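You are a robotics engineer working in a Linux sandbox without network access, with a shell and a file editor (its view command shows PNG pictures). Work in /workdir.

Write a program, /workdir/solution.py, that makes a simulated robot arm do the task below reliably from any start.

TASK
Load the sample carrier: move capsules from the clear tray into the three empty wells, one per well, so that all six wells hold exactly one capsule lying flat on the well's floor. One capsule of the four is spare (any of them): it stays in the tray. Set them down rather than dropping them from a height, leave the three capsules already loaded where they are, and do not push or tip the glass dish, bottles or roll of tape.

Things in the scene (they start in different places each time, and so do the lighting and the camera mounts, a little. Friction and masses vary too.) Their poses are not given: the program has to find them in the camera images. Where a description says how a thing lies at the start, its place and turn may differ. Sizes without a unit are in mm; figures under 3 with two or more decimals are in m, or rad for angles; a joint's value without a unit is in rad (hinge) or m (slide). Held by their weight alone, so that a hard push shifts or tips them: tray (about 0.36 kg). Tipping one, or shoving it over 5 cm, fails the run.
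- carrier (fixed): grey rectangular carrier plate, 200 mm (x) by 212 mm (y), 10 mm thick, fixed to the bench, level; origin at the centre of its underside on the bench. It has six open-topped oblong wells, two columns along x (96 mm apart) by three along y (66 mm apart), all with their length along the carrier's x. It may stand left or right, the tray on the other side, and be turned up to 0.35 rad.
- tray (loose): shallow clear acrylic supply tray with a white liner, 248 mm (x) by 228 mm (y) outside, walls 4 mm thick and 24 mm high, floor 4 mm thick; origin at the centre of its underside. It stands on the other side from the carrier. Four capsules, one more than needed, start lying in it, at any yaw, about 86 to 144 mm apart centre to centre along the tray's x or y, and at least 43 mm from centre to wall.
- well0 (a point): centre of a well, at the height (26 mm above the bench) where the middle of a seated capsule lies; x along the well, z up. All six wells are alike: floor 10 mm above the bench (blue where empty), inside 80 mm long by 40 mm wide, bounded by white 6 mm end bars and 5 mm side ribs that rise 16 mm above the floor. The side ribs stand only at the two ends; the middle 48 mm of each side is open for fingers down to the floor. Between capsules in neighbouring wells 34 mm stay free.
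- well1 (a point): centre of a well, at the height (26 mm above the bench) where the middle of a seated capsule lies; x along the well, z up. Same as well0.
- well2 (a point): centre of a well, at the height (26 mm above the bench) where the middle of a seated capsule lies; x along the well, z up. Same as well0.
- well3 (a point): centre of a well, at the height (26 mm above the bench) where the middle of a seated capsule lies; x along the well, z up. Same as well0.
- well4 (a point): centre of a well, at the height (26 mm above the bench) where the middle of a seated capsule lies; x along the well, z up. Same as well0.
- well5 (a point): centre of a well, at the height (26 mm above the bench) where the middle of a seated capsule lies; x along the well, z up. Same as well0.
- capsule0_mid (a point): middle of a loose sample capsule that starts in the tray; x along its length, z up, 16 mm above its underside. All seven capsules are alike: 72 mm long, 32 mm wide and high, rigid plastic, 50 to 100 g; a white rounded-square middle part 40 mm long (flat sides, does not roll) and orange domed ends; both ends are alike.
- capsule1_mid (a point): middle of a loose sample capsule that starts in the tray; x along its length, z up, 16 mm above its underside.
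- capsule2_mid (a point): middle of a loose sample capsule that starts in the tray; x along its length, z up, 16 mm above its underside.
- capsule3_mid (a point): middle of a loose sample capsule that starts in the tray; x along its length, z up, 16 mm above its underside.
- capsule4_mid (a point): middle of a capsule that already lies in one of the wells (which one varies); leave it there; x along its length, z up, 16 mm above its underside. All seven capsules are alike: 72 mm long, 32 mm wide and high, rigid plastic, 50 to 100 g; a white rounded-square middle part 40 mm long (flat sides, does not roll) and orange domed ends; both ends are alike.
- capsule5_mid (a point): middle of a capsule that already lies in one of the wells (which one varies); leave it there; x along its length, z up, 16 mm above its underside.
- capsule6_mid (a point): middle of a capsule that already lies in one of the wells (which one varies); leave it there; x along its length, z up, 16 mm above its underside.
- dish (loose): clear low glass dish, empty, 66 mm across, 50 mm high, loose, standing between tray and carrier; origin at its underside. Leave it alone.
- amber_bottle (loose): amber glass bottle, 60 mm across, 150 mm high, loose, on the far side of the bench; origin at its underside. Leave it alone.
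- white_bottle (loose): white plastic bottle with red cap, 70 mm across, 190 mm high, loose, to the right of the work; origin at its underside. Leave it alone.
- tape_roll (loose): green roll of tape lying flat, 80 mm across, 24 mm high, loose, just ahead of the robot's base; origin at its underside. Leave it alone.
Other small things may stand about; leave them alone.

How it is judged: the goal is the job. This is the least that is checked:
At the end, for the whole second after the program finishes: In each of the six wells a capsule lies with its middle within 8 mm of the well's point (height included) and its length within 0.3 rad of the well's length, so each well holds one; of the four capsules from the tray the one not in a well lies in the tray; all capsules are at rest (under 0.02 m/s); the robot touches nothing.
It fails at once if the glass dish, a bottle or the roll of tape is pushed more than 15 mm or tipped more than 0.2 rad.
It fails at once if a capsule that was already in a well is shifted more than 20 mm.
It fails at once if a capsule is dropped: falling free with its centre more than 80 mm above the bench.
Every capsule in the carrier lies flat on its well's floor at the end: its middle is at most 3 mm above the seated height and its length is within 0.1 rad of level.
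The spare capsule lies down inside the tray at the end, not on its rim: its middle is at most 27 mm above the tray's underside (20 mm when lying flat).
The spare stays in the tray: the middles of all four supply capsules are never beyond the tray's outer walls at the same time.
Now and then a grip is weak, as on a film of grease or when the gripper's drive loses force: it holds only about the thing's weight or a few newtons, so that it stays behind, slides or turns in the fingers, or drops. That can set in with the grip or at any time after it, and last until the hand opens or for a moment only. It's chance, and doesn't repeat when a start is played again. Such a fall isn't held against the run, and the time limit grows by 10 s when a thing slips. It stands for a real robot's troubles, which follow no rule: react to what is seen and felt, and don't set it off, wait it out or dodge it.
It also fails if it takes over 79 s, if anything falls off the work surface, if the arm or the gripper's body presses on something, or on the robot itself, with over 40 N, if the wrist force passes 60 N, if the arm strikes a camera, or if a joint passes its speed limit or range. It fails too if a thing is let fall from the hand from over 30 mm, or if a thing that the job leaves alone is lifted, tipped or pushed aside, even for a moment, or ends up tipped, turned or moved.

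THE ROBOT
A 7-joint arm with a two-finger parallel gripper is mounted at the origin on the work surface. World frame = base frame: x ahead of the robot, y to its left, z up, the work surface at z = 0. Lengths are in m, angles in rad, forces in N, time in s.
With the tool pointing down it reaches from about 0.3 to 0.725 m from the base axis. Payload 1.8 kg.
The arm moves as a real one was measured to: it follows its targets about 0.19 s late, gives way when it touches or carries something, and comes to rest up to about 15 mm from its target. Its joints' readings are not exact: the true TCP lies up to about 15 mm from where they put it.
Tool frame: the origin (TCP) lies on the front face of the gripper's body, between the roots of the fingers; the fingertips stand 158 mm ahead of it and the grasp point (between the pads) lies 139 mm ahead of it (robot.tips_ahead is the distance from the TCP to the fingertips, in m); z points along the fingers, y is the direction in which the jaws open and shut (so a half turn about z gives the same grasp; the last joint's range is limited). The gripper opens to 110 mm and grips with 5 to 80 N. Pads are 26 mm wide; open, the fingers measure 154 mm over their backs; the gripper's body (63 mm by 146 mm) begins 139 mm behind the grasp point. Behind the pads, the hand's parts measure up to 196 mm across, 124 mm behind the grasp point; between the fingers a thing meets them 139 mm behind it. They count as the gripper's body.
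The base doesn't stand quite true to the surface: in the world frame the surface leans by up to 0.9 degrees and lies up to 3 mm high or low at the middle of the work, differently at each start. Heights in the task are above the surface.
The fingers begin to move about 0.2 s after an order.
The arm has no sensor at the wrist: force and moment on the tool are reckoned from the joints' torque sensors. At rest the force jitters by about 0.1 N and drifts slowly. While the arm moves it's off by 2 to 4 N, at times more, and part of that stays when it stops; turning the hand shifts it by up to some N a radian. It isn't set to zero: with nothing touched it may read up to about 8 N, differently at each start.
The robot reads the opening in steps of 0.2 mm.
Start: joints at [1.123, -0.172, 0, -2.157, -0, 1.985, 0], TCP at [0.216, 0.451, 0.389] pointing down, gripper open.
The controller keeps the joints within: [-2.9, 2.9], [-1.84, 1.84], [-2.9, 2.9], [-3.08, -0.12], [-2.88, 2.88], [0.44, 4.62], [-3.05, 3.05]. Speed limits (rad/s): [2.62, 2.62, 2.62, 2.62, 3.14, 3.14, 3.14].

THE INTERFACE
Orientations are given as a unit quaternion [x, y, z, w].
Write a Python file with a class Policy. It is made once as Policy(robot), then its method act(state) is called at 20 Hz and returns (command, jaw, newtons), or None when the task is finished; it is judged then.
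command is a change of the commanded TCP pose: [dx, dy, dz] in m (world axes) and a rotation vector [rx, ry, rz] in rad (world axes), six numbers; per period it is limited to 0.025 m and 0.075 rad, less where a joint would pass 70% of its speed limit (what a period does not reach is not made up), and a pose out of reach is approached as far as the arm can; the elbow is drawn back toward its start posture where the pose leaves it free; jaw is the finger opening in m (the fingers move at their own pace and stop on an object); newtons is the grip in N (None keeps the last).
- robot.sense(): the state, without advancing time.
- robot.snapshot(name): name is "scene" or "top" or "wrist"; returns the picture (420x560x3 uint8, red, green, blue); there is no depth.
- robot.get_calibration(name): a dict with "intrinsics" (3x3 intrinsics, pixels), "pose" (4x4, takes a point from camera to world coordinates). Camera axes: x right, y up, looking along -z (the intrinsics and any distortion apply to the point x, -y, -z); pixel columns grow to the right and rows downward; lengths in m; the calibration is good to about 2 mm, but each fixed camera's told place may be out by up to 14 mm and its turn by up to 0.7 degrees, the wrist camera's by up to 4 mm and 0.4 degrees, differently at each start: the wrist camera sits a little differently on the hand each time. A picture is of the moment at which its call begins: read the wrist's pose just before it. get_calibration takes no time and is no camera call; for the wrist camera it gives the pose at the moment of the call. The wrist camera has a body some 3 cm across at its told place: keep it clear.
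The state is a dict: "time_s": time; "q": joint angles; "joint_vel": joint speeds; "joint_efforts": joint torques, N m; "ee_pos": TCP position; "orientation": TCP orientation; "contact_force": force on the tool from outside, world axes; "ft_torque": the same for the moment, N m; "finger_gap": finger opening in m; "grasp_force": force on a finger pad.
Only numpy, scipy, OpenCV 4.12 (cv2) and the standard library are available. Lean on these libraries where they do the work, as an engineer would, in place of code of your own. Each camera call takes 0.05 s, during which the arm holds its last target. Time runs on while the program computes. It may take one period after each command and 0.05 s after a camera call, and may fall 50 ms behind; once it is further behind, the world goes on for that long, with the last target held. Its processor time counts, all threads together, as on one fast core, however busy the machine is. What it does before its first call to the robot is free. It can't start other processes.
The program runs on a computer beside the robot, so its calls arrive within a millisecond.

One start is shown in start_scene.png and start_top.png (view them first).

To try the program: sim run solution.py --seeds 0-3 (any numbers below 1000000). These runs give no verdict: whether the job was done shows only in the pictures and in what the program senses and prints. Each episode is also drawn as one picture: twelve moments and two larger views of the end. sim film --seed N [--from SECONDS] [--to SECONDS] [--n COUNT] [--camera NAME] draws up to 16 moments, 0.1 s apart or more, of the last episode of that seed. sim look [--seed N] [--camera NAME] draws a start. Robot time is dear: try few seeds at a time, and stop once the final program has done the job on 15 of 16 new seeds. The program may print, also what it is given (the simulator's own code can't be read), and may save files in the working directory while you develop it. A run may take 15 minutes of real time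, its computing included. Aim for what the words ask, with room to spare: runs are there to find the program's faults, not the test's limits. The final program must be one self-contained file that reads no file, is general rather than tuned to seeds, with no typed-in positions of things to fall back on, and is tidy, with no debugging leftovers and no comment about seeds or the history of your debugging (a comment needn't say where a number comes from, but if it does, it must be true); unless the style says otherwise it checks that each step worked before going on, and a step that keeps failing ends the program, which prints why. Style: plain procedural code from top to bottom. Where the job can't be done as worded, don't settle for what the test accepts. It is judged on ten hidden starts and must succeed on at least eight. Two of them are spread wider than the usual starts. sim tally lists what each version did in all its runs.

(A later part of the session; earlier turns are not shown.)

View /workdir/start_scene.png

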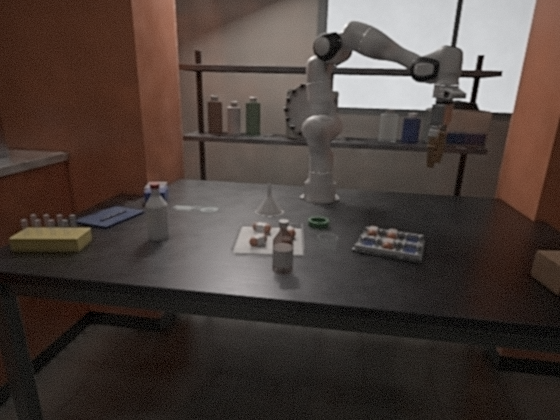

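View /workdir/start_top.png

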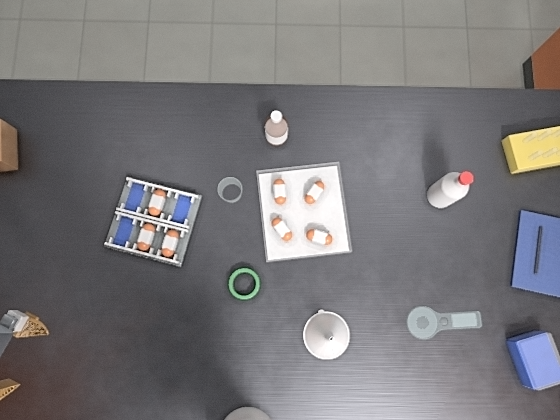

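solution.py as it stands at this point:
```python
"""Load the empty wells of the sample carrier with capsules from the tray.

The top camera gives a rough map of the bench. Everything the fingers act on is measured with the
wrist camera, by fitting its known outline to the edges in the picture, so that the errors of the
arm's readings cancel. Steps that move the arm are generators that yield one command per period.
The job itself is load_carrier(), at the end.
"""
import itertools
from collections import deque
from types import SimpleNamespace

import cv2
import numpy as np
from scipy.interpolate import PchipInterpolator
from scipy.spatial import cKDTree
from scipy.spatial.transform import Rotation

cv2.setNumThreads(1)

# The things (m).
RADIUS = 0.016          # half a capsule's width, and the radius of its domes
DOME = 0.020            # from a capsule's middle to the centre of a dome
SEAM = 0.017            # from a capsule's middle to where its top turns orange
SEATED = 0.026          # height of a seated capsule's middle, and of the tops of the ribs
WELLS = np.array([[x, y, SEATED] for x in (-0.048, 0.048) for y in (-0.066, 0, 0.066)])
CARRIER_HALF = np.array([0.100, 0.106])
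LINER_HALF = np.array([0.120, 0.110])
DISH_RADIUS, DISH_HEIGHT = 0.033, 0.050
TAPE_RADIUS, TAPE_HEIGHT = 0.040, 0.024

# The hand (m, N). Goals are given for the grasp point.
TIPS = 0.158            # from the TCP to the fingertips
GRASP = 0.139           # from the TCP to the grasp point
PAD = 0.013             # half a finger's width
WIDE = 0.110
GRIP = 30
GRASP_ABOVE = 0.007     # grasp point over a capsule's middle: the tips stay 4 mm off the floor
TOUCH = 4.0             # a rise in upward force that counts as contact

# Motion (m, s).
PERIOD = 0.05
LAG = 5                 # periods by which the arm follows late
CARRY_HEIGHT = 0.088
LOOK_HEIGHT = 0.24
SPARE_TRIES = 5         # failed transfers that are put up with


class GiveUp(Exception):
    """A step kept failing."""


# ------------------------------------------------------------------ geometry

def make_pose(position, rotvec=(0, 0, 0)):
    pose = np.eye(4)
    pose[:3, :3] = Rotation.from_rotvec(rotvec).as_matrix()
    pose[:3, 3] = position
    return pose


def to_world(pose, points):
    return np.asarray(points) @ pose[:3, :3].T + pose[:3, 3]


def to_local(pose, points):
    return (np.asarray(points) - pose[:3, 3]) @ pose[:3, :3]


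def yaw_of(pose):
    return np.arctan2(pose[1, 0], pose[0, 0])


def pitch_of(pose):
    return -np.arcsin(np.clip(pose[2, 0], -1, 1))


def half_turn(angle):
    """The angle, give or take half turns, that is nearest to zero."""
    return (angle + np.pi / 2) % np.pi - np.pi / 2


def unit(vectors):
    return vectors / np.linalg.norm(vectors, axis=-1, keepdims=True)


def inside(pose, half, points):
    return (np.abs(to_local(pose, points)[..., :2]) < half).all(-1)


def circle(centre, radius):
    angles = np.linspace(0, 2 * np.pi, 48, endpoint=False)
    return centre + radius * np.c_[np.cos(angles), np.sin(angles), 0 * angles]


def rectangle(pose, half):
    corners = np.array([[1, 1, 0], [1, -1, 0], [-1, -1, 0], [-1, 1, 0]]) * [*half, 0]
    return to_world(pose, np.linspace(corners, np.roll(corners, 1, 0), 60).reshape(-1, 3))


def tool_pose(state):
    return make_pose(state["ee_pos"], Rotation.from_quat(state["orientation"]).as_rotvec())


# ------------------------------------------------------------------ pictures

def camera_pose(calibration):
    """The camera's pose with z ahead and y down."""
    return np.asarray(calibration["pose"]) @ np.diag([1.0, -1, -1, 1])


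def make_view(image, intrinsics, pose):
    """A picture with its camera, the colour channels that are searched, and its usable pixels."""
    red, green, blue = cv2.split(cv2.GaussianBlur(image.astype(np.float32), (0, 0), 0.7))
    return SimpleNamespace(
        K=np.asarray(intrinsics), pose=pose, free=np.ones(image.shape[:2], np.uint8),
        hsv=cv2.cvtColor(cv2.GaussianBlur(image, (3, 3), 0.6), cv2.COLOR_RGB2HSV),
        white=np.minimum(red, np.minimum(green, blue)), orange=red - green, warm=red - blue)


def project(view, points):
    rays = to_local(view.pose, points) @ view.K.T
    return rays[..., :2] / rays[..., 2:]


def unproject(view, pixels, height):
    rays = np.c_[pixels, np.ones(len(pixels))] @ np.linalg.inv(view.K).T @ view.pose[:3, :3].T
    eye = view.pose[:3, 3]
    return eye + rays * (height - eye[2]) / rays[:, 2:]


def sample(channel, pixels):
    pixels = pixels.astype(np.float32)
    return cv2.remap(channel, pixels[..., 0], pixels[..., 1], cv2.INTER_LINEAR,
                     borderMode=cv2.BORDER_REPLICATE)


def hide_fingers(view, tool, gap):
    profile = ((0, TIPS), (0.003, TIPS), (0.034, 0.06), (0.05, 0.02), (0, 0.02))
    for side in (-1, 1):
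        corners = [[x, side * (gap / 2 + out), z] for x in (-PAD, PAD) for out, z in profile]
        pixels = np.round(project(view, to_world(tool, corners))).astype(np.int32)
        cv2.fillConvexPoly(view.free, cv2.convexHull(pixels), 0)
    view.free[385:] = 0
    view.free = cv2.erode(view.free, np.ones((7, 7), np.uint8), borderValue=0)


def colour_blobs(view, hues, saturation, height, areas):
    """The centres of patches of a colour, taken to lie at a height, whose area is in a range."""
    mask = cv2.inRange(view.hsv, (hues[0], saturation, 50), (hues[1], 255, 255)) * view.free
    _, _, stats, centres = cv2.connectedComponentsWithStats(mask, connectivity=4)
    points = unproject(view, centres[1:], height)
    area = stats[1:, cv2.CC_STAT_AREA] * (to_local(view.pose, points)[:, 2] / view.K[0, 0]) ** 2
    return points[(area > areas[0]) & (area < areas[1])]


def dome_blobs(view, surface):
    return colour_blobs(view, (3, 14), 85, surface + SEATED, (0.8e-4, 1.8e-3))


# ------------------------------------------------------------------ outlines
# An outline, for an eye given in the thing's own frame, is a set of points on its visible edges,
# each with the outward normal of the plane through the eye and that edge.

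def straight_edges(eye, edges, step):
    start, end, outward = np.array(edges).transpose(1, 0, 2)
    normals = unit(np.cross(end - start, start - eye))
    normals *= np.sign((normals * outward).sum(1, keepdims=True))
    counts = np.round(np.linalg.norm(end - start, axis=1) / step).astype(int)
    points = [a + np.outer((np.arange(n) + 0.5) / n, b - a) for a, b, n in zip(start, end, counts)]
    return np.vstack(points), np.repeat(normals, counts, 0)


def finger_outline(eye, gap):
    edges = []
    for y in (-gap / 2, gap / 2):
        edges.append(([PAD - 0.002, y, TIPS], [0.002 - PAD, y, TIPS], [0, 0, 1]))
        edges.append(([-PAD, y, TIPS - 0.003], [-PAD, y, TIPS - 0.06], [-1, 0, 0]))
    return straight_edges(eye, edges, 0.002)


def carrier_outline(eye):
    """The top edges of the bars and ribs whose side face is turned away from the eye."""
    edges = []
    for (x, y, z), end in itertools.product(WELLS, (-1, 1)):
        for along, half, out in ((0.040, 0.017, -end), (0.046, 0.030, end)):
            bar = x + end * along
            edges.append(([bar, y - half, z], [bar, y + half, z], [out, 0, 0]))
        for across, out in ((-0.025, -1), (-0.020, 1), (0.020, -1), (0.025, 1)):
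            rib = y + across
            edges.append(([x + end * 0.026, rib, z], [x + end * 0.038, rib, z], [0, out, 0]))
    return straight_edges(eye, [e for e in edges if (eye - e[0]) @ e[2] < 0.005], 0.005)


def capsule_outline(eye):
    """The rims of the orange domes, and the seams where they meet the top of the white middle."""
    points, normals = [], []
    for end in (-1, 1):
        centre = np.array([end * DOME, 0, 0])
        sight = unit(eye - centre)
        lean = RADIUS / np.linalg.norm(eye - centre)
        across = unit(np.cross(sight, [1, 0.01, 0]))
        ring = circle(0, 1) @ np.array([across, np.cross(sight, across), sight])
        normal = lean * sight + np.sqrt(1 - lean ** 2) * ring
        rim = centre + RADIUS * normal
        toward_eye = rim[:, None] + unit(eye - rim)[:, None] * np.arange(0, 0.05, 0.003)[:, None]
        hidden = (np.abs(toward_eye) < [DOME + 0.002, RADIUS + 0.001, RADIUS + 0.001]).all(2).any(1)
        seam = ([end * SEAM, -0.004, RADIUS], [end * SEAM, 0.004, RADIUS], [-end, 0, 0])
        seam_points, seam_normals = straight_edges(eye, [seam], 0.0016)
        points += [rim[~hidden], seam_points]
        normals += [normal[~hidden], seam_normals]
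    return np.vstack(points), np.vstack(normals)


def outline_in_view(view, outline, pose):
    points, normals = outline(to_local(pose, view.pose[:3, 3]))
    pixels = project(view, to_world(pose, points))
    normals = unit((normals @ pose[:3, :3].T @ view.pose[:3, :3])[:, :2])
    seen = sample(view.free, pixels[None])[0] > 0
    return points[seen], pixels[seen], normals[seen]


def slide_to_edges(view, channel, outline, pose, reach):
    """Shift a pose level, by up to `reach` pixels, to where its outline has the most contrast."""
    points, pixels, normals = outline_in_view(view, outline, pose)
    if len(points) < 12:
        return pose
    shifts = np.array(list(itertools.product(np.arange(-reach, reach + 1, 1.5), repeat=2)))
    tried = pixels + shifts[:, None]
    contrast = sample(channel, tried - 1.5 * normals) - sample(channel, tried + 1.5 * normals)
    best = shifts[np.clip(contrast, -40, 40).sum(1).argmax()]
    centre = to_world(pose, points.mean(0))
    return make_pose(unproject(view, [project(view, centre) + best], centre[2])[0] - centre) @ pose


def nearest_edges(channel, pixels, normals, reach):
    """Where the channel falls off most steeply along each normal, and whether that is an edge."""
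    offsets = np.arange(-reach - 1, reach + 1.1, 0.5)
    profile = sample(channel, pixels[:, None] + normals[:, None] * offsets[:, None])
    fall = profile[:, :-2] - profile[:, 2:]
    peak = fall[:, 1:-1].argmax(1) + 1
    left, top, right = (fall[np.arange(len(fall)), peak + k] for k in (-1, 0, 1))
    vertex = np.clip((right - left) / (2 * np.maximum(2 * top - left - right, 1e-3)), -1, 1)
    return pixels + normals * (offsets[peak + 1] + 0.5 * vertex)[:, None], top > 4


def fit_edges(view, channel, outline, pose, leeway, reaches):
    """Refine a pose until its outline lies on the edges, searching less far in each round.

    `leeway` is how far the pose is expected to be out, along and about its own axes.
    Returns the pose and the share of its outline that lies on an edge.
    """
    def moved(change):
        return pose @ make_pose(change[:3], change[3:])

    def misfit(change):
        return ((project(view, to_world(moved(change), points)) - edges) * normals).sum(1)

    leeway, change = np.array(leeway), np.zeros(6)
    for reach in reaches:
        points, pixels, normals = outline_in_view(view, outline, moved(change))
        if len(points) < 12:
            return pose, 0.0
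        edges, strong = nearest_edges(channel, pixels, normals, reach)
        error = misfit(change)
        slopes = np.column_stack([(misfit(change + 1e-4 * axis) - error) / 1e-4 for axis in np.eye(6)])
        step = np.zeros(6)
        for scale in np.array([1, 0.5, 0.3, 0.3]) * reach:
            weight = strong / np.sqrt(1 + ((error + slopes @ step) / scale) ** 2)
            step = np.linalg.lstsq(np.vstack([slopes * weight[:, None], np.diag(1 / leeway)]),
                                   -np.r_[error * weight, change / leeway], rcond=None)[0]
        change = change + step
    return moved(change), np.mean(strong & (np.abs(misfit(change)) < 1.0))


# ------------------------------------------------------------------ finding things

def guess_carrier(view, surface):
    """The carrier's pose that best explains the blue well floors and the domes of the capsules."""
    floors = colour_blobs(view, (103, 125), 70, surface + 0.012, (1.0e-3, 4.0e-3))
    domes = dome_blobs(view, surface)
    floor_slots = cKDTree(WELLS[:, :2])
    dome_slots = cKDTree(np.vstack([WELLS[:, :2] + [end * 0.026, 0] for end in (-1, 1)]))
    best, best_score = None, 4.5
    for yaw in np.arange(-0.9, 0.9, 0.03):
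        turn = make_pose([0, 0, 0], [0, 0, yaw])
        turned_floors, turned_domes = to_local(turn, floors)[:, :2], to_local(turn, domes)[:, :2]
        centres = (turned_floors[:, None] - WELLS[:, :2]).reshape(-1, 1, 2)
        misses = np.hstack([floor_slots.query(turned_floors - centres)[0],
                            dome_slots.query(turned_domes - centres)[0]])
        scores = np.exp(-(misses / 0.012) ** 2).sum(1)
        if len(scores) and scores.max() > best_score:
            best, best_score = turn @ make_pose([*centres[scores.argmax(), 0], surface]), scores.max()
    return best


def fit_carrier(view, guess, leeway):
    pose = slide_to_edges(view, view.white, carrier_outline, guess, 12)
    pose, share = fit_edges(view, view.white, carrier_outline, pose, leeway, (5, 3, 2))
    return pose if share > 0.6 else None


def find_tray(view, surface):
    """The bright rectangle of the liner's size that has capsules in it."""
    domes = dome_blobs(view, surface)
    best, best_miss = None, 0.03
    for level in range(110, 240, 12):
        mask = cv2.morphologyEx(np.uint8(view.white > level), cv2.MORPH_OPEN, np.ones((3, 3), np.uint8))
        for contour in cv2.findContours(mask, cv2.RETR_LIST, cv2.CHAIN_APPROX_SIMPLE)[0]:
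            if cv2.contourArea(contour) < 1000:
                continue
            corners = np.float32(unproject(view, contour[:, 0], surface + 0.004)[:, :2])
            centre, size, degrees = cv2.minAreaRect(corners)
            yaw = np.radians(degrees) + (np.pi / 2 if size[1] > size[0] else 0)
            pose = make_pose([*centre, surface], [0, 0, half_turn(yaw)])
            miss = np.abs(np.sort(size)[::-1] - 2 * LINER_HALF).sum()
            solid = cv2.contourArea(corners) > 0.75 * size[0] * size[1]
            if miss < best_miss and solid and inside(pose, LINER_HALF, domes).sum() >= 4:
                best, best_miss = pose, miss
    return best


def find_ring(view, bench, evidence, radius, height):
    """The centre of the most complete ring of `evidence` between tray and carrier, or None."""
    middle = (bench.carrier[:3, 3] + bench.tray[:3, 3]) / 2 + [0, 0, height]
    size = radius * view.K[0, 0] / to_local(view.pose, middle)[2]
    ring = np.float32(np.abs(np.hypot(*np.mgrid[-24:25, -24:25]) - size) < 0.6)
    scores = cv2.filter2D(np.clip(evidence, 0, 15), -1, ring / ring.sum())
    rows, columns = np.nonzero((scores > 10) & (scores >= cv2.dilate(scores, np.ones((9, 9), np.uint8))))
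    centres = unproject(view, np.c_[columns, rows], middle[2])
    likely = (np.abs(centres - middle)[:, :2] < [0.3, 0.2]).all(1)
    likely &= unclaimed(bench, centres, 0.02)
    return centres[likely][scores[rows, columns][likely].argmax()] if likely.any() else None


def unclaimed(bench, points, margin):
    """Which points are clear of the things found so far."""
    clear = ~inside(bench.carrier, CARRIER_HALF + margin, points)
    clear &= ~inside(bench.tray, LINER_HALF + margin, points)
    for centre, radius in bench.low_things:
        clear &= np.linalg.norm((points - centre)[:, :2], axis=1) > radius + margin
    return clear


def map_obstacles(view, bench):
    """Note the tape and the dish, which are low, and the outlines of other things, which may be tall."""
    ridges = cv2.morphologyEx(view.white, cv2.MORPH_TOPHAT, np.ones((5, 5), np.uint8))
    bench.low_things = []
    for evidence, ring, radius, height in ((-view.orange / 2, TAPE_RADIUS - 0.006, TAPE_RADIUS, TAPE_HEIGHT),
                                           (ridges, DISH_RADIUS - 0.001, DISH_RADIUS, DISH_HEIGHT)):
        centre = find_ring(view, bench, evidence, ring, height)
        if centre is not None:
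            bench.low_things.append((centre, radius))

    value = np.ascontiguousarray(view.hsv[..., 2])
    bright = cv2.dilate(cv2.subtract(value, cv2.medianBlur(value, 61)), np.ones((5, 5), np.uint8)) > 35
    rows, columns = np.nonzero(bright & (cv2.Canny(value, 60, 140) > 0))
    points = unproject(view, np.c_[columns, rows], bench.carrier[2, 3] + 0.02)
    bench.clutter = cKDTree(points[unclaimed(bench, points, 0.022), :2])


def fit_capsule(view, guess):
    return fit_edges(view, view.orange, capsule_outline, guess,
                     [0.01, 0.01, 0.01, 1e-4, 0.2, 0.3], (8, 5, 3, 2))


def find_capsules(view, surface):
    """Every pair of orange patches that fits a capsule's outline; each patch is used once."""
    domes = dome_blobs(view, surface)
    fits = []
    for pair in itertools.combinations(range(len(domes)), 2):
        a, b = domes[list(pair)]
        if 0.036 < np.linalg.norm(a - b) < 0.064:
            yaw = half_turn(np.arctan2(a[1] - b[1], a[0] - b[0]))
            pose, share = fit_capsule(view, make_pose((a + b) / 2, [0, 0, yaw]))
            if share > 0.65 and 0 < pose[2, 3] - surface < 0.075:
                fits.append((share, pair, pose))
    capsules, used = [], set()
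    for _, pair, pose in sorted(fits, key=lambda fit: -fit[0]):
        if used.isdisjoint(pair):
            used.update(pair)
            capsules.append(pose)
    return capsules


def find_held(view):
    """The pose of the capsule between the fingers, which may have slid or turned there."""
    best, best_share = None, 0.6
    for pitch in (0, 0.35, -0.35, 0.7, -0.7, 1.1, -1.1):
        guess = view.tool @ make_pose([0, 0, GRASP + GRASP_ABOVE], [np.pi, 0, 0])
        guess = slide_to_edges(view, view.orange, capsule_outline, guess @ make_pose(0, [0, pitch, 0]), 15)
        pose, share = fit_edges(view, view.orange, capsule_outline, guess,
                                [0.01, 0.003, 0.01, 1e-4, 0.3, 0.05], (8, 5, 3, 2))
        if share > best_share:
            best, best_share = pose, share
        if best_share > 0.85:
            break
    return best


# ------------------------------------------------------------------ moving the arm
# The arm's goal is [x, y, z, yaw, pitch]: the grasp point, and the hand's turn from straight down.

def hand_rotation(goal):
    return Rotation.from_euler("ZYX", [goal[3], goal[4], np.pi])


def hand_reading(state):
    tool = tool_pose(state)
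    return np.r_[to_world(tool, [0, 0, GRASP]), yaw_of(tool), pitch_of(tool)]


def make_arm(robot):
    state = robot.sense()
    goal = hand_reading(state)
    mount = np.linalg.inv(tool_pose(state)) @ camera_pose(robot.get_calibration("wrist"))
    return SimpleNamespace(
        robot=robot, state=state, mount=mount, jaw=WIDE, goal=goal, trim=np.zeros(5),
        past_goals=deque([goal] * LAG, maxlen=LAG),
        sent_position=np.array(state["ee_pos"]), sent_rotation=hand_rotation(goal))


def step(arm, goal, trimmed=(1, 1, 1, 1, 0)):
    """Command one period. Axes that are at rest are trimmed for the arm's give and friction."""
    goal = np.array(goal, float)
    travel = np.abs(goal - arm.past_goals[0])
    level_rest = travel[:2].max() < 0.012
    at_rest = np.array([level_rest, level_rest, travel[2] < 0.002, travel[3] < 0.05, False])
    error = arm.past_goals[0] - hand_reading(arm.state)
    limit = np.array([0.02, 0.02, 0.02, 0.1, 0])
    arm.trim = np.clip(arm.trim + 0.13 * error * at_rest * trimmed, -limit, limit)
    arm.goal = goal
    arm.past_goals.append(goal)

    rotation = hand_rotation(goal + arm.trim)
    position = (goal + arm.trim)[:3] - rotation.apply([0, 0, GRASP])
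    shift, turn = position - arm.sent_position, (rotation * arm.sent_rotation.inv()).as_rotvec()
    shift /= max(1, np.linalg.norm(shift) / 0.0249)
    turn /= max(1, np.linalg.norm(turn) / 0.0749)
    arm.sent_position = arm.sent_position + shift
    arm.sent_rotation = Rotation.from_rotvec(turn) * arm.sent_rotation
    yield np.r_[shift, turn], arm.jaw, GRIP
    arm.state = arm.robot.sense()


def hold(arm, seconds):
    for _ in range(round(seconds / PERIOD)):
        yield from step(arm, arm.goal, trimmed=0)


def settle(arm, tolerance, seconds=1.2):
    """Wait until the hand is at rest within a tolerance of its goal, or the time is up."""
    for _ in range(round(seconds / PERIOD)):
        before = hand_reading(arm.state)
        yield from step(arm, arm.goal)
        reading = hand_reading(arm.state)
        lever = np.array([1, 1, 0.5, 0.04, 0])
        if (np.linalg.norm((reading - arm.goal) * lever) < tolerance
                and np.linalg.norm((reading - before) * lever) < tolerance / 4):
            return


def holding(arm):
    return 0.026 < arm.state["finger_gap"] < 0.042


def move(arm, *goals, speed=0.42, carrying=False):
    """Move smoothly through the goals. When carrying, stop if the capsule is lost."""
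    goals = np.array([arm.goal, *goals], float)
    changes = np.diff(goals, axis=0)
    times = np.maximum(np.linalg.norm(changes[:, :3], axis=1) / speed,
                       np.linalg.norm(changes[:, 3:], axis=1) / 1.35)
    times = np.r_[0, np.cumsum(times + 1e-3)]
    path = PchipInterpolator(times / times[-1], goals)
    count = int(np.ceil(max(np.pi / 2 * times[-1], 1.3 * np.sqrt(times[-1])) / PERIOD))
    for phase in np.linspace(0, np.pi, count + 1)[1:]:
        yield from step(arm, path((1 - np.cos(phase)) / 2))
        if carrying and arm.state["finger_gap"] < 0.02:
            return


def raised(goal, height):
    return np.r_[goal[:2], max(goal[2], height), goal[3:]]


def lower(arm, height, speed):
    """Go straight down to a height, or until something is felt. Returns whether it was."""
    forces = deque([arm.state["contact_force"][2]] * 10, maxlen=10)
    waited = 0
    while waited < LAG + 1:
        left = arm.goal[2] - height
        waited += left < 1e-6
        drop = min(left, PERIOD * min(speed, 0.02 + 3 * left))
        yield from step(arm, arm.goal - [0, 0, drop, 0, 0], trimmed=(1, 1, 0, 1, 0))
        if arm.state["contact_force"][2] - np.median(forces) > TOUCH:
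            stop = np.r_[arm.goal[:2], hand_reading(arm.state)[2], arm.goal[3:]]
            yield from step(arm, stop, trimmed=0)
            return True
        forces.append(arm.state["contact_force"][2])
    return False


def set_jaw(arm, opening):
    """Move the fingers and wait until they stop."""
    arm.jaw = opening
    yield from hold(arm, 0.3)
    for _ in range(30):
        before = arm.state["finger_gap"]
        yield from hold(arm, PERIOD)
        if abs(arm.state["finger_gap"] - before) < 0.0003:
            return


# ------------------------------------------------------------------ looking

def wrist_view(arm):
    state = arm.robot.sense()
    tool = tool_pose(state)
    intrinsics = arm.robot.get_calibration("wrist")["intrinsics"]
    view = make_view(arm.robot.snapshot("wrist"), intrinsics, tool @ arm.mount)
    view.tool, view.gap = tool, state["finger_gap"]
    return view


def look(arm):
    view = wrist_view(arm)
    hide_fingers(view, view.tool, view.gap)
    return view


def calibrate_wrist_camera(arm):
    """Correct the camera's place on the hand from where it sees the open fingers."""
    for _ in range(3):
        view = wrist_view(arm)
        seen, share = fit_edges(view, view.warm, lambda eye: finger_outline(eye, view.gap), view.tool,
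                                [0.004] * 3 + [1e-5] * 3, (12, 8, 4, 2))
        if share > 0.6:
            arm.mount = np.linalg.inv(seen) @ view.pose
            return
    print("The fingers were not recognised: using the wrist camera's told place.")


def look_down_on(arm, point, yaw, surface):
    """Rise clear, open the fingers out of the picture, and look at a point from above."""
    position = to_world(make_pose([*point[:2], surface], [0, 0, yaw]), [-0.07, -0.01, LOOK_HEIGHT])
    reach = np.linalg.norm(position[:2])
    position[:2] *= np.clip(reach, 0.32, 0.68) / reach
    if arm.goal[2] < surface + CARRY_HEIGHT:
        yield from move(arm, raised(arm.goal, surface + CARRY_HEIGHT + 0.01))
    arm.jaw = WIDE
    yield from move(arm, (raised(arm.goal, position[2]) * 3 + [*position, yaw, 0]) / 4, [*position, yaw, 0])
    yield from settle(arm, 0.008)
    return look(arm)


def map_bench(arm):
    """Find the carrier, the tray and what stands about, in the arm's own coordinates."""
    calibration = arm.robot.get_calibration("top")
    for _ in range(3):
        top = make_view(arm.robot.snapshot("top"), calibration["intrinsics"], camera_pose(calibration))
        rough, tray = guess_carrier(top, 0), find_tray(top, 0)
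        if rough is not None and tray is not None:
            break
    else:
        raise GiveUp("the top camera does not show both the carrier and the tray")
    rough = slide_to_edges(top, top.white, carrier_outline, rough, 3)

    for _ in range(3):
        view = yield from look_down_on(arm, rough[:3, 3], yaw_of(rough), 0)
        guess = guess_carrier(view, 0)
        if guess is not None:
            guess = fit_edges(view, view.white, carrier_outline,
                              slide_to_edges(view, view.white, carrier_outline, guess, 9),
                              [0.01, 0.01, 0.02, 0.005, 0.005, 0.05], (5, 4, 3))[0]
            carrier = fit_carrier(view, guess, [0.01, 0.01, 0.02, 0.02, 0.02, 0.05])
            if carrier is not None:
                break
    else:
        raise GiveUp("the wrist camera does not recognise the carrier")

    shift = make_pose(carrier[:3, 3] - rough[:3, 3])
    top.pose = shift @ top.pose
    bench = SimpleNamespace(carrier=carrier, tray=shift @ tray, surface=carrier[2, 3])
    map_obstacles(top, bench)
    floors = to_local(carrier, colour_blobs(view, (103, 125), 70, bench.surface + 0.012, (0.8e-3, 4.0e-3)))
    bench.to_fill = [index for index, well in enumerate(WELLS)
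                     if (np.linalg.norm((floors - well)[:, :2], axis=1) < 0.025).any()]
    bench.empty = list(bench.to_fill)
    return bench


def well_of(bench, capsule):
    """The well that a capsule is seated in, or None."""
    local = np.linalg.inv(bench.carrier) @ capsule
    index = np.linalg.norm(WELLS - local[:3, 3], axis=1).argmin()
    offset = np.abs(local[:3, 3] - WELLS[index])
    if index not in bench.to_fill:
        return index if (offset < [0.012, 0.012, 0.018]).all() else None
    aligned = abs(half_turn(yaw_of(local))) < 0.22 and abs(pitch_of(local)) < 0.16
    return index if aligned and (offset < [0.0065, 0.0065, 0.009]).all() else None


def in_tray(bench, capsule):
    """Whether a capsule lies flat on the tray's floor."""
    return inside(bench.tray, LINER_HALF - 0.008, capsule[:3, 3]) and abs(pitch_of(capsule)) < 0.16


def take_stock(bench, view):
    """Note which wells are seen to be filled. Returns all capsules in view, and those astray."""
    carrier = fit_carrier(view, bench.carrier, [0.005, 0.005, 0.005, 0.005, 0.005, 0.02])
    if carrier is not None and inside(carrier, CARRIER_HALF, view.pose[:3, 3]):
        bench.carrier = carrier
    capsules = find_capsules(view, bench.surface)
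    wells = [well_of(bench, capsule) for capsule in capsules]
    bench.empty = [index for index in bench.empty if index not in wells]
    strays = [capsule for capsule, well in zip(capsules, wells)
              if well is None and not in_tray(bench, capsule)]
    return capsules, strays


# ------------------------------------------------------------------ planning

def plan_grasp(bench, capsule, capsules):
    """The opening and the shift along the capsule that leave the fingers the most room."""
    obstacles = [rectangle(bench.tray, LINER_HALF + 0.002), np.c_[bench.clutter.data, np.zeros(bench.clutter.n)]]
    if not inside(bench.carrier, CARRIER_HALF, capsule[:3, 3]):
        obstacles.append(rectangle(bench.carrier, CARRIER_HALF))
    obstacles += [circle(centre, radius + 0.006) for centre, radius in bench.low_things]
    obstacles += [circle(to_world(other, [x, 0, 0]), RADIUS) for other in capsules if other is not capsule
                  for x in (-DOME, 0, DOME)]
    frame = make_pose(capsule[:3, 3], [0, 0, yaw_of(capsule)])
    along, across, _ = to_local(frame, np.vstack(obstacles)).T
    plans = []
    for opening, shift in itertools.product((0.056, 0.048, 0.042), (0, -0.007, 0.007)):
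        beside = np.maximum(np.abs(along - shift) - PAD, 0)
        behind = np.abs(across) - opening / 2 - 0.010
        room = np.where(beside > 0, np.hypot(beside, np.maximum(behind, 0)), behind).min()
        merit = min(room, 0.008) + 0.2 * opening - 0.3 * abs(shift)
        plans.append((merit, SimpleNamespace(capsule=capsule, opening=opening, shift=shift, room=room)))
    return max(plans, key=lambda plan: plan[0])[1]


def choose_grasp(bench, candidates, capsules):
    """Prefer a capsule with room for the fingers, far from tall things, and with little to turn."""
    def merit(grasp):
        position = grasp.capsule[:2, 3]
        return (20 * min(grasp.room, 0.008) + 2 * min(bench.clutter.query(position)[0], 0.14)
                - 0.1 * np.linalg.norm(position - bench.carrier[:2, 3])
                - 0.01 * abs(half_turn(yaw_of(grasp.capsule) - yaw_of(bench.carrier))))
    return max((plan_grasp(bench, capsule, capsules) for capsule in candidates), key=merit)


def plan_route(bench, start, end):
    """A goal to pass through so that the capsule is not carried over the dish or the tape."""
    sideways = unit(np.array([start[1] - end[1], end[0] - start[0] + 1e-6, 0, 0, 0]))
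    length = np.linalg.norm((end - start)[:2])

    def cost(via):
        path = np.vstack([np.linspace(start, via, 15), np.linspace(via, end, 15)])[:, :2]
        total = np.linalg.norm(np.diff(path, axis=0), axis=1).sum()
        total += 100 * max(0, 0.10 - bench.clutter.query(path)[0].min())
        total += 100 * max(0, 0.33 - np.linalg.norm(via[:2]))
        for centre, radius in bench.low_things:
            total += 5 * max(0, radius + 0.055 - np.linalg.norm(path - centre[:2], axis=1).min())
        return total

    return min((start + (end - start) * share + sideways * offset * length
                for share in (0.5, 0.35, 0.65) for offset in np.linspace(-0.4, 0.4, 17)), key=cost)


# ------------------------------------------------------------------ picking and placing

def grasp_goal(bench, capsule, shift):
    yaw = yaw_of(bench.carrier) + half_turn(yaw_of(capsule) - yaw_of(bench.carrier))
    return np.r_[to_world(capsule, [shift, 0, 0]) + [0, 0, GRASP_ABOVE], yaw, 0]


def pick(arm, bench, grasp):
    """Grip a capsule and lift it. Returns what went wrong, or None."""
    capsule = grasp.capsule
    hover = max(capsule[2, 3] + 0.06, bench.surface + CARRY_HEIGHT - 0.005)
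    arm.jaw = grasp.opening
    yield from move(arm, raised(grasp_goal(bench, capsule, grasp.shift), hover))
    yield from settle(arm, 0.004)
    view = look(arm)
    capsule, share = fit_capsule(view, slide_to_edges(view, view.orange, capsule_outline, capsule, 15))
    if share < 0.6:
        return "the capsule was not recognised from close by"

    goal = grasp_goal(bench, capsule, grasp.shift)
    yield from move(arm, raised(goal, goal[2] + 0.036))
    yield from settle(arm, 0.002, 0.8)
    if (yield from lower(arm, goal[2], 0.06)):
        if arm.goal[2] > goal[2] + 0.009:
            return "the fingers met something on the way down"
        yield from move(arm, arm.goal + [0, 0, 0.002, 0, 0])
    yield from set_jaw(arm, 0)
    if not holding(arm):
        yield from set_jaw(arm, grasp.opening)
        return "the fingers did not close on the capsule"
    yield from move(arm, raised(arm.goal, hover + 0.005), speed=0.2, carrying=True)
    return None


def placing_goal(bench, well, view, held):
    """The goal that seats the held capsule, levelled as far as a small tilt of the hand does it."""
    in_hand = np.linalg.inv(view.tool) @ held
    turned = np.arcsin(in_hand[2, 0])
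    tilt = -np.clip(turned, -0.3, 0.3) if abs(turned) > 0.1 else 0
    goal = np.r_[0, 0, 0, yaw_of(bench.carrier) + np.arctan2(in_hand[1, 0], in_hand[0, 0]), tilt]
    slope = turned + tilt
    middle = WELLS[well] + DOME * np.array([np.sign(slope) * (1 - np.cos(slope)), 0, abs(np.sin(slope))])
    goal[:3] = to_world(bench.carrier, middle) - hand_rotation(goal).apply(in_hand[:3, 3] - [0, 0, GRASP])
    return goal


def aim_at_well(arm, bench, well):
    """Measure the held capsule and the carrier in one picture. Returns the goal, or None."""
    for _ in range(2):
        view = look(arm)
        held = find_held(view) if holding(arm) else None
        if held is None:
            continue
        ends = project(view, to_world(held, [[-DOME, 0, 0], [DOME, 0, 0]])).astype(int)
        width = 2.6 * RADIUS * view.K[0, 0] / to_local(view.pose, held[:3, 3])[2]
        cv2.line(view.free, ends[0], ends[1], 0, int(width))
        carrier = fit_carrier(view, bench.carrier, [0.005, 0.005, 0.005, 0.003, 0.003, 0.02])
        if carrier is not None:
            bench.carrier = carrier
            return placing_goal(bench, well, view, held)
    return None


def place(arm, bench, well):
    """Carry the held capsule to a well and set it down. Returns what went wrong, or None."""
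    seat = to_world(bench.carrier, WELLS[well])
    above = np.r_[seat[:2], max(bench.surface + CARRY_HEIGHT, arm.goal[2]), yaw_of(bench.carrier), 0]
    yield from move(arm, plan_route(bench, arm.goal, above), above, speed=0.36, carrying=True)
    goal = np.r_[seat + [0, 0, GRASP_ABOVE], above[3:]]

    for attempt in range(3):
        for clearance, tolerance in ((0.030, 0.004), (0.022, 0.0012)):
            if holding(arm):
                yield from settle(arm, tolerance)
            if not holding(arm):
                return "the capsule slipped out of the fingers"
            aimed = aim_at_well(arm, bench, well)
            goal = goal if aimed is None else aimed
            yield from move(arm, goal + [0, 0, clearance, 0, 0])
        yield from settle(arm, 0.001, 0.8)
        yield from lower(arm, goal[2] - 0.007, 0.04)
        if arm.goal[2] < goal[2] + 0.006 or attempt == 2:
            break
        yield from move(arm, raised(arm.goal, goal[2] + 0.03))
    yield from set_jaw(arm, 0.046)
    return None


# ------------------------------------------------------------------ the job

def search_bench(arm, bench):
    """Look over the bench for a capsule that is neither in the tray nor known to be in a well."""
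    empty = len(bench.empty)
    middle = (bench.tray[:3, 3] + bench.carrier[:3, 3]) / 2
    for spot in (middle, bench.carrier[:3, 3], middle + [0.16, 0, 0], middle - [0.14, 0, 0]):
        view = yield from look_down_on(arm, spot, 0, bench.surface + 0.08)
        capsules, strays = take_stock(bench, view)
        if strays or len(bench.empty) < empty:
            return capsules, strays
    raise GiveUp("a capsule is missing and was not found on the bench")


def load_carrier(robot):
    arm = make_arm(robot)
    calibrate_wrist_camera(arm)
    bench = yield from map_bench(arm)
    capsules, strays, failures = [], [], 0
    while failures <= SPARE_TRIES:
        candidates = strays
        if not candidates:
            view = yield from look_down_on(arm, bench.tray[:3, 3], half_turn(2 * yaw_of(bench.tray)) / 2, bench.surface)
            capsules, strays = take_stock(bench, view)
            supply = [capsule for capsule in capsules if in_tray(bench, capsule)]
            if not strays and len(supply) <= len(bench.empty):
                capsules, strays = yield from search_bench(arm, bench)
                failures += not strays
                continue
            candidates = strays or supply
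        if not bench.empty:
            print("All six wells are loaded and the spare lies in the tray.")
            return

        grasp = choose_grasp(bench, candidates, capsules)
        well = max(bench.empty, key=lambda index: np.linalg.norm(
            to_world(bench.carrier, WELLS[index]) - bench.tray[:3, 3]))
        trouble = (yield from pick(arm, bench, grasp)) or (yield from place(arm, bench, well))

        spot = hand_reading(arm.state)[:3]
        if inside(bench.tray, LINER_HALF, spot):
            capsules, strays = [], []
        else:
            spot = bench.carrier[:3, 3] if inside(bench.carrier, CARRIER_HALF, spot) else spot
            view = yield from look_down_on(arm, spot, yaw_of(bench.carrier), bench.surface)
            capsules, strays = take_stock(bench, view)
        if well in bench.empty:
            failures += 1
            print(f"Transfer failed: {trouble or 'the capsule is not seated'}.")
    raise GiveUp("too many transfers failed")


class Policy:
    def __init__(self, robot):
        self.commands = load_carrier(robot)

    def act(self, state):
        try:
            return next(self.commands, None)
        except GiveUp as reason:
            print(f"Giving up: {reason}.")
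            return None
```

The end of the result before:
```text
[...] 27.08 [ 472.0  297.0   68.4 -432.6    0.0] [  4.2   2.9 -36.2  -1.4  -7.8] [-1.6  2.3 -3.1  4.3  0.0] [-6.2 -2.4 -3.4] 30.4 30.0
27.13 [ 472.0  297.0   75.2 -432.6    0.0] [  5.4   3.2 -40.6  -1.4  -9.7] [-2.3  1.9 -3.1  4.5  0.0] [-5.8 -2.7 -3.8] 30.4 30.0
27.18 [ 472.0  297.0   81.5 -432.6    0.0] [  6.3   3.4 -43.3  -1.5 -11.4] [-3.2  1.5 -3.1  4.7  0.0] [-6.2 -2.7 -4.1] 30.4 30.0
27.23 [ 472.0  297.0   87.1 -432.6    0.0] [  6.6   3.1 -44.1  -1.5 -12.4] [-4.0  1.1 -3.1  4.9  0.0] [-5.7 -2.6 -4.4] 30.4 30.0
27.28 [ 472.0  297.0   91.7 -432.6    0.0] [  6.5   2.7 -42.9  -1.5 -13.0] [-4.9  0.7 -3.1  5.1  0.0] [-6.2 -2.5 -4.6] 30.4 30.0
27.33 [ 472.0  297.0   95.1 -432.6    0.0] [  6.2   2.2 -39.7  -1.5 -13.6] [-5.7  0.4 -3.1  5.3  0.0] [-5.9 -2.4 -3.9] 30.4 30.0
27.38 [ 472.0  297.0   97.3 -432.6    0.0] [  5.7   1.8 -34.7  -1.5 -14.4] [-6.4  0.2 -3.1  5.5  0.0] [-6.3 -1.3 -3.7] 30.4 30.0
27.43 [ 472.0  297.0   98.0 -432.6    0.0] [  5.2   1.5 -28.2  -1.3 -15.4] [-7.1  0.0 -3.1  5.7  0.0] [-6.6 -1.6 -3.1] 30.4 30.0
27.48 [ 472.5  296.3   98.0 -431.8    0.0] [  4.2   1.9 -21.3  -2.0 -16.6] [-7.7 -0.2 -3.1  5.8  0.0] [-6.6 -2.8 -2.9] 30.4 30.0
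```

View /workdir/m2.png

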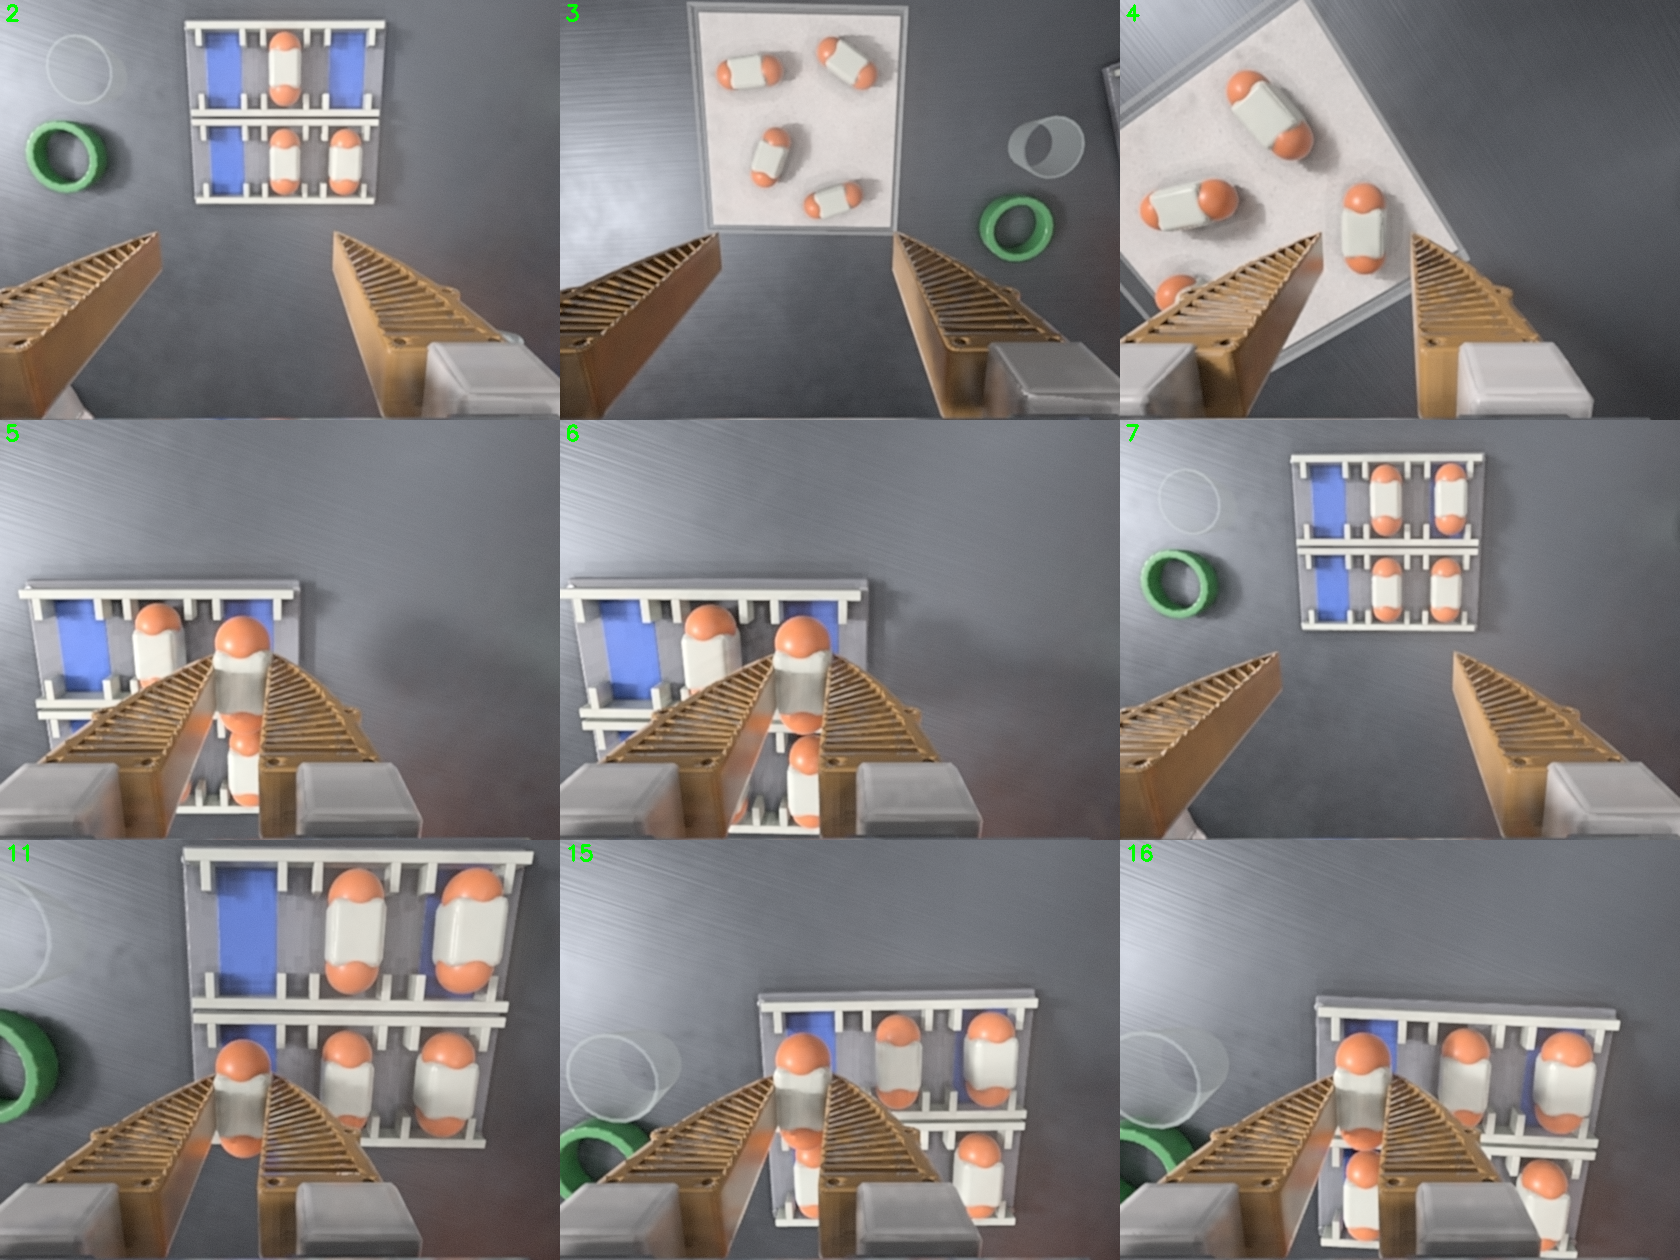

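```bash
cd /workdir; cat > t4.py <<'E'
import solution as S
from solution import *
import pickle
np.set_printoptions(precision=1,suppress=True,linewidth=170)
D=pickle.load(open('d/run_988_2737.pk','rb'))
FL=np.diag([1,-1,-1,1.])
log,shots=pickle.load(open('d/probe.pk','rb')); n,st,c,im=shots[2]
told=np.linalg.inv(tool_pose(st))@c['pose']@FL
def mv(im,K,P,g):
    v=make_view(im,K,P)
    lin=255*(im.astype(np.float32)/255)**g
    r,gr,b=cv2.split(cv2.GaussianBlur(lin,(0,0),.7)); v.orange=r-gr; v.warm=r-b
    return v
for g in (1,1.6,2.2):
    print('gamma',g)
    z=[]
    for s in range(1,18):
        v=mv(cv2.imread(f'd/w{s}.png')[...,::-1].copy(),c['intrinsics'],told,g)
        p,sc=fit_edges(v,v.warm,lambda e:finger_outline(e,.1104),np.eye(4),[.004]*3+[1e-5]*3,(12,8,4,2)); z.append(np.r_[p[:3,3]*1000,sc*10])
    print(' mount',np.mean(z,0),np.std(z,0),np.min(z,0)[3])
    for i in (2,17,3,4,9,14):
        s=D['shots'][i]; v=mv(s['im'],s['K'],s['pose'],g); hide_fingers(v,tool_pose(s['st']),s['st']['finger_gap'])
        cs=find_capsules(v,.008); print(' ',i,np.array([c_[2,3]*1000 for c_ in cs]),np.array([pitch_of(c_)*100 for c_ in cs]))
        if i in (3,4,9,14):
            def ol(eye):
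                x,y=LINER_HALF;z=.004
                return straight_edges(eye,[([x,-y+.01,z],[x,y-.01,z],[1,0,0]),([-x,-y+.01,z],[-x,y-.01,z],[-1,0,0]),([-x+.01,y,z],[x-.01,y,z],[0,1,0]),([-x+.01,-y,z],[x-.01,-y,z],[0,-1,0])],.005)
            if i==3: T=find_tray(v,.006)
            T,sc=fit_edges(v,v.white,ol,T,[.01,.01,.02,.01,.01,.05],(5,3,2)); print('     tray mid z',T[2,3]*1000+20,sc)
E
python3 t4.py
```

```text
gamma 1
 mount [ 0.1  0.5 -1.5  9.8] [1.5 1.6 1.9 0.5] 8.58974358974359
  2 [29.7 30.8 30.6] [ 2.3  2.6 -0.6]
  17 [30.4 31.  30.2 31.8 31.2 27.9] [ 1.8  0.5  2.6 -0.   4.   1.4]
  3 [16.8 14.  14.8 17.7] [-0.4  1.3  1.   1.2]
     tray mid z 26.150114406157392 1.0
  4 [18.7 19.3 18.8] [2.5 1.  0.1]
     tray mid z 24.529003895146317 0.9811320754716981
  9 [21.8 20.6] [ 1.1 -0.4]
     tray mid z 25.918996657134944 0.9918032786885246
  14 [20.6 21.3] [-0.7  1.3]
     tray mid z 26.174714257664206 1.0
gamma 1.6
 mount [-0.4  0.7 -0.9  9.8] [1.6 1.6 2.  0.4] 8.717948717948719
  2 [26.4 29.2 27.2] [ 1.4  4.5 -2.2]
  17 [26.9 27.  26.7 28.6 26.7 28.8] [ 1.3  3.  -0.3 -1.   3.9  5.4]
  3 [18.3 14.8 13.4 13.7] [ 0.3 -0.   1.7  1.5]
     tray mid z 26.150114406157392 1.0
  4 [22.3 21.5 16.9] [-1.4 -0.4 -0.8]
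     tray mid z 24.529003895146317 0.9811320754716981
  9 [23.4 21. ] [ 0.2 -0.9]
     tray mid z 25.918996657134944 0.9918032786885246
  14 [19.7 19. ] [1.4 5. ]
     tray mid z 26.174714257664206 1.0
gamma 2.2
 mount [-0.6  0.8 -0.6  9.4] [1.6 1.6 2.  1.6] 3.333333333333333
  2 [29.1 27.7 24.3] [ 8.2 -7.1  4.2]
  17 [25.2 25.3 26.4 28.3 28.9 25.8] [-2.8 -2.8  7.9  7.7 -5.5  5.9]
  3 [15.5 11.4 18.7] [-4.1 -0.8  0. ]
     tray mid z 26.150114406157392 1.0
  4 [24.6 26.  14.4] [-3.3 -2.8 -3.6]
     tray mid z 24.529003895146317 0.9811320754716981
  9 [26.2 23.9] [-2.8 -6. ]
     tray mid z 25.918996657134944 0.9918032786885246
  14 [17.4] [8.8]
     tray mid z 26.174714257664206 1.0
```

```bash
cd /workdir; python3 - <<'E'
s=open('solution.py').read()
def rep(a,b):
    global s
    assert s.count(a)==1,a
    s=s.replace(a,b)
rep("        rim = centre + RADIUS * normal\n","        rim = centre + (RADIUS - RIM_LOSS * np.linalg.norm(eye - centre)) * normal\n")
rep("SEATED = 0.026 ","RIM_LOSS = 0.0015       # angle (rad) by which the orange of a dome ends short of its rim in a picture\nSEATED = 0.026 ")
rep("def find_tray(view, surface):","def find_tray(view, surface):")
rep("inside(pose, LINER_HALF, domes).sum() >= 4","inside(pose, LINER_HALF, domes).sum() >= 2")
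rep('''    error = arm.past_goals[0] - hand_reading(arm.state)
    limit = np.array([0.02, 0.02, 0.02, 0.1, 0])
    arm.trim = np.clip(arm.trim + 0.13 * error * at_rest * trimmed, -limit, limit)
''','''    limit = np.array([0.02, 0.02, 0.02, 0.12, 0])
    error = np.clip(arm.past_goals[0] - hand_reading(arm.state), -limit / 4, limit / 4) * at_rest * trimmed
    arm.trim = np.clip(arm.trim + 0.12 * error, -limit, limit)
    arm.nudge += 0.5 * (0.7 * error - arm.nudge)
''')
rep('''    rotation = hand_rotation(goal + arm.trim)
    position = (goal + arm.trim)[:3] -''','''    target = goal + arm.trim + arm.nudge
    rotation = hand_rotation(target)
    position = target[:3] -''')
rep("trim=np.zeros(5),","trim=np.zeros(5), nudge=np.zeros(5),")
rep("travel[:2].max() < 0.012","travel[:2].max() < 0.008")
rep('''    return 0.026 < arm.state["finger_gap"] < 0.042''','''    return arm.state["finger_gap"] > 0.015''')
rep('''if carrying and arm.state["finger_gap"] < 0.02:''','''if carrying and not holding(arm):''')
rep('''    if not holding(arm):
        yield from set_jaw(arm, grasp.opening)''','''    if not 0.026 < arm.state["finger_gap"] < 0.040:
        yield from set_jaw(arm, grasp.opening)''')
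rep('''            capsules, strays = take_stock(bench, view)
            supply =''','''            tray = find_tray(view, bench.surface)
            bench.tray = bench.tray if tray is None else tray
            capsules, strays = take_stock(bench, view)
            supply =''')
open('solution.py','w').write(s)
E
cat >> tail.py <<'E'
_wrap('find_tray',lambda r,*a:_p('tray',_ps(r)))
E
cat solution.py tail.py > dbg.py; time sim run dbg.py --seeds 2-5
```

```text
seed 2: ran (52.66 s, 0.26 s of it while the program computed)
  peaks (forces smoothed over 0.04 s; joint_speed as a share of its limit): {'wrist_N': 9.52, 'joint_speed': 0.5}
  printed:
    All six wells are loaded and the spare lies in the tray.
    log 988_2425
seed 3: ran (54.45 s, 0.4 s of it while the program computed)
  peaks (forces smoothed over 0.04 s; joint_speed as a share of its limit): {'wrist_N': 9.58, 'joint_speed': 0.4}
  printed:
    All six wells are loaded and the spare lies in the tray.
    log 988_9191
seed 4: ran (53.43 s, 0.38 s of it while the program computed)
  peaks (forces smoothed over 0.04 s; joint_speed as a share of its limit): {'wrist_N': 6.77, 'joint_speed': 0.57}
  printed:
    All six wells are loaded and the spare lies in the tray.
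    log 988_957
seed 5: ran (55.67 s, 0.32 s of it while the program computed)
  peaks (forces smoothed over 0.04 s; joint_speed as a share of its limit): {'wrist_N': 7.75, 'joint_speed': 0.44}
  printed:
    All six wells are loaded and the spare lies in the tray.
    log 988_1740
seed 2 drawn, picture: /workdir/pics/film_6_2.png
seed 3 drawn, picture: /workdir/pics/film_6_3.png
seed 4 drawn, picture: /workdir/pics/film_6_4.png
seed 5 drawn, picture: /workdir/pics/film_6_5.png
4 run

real	1m56.794s
user	0m0.047s
sys	0m0.013s
```

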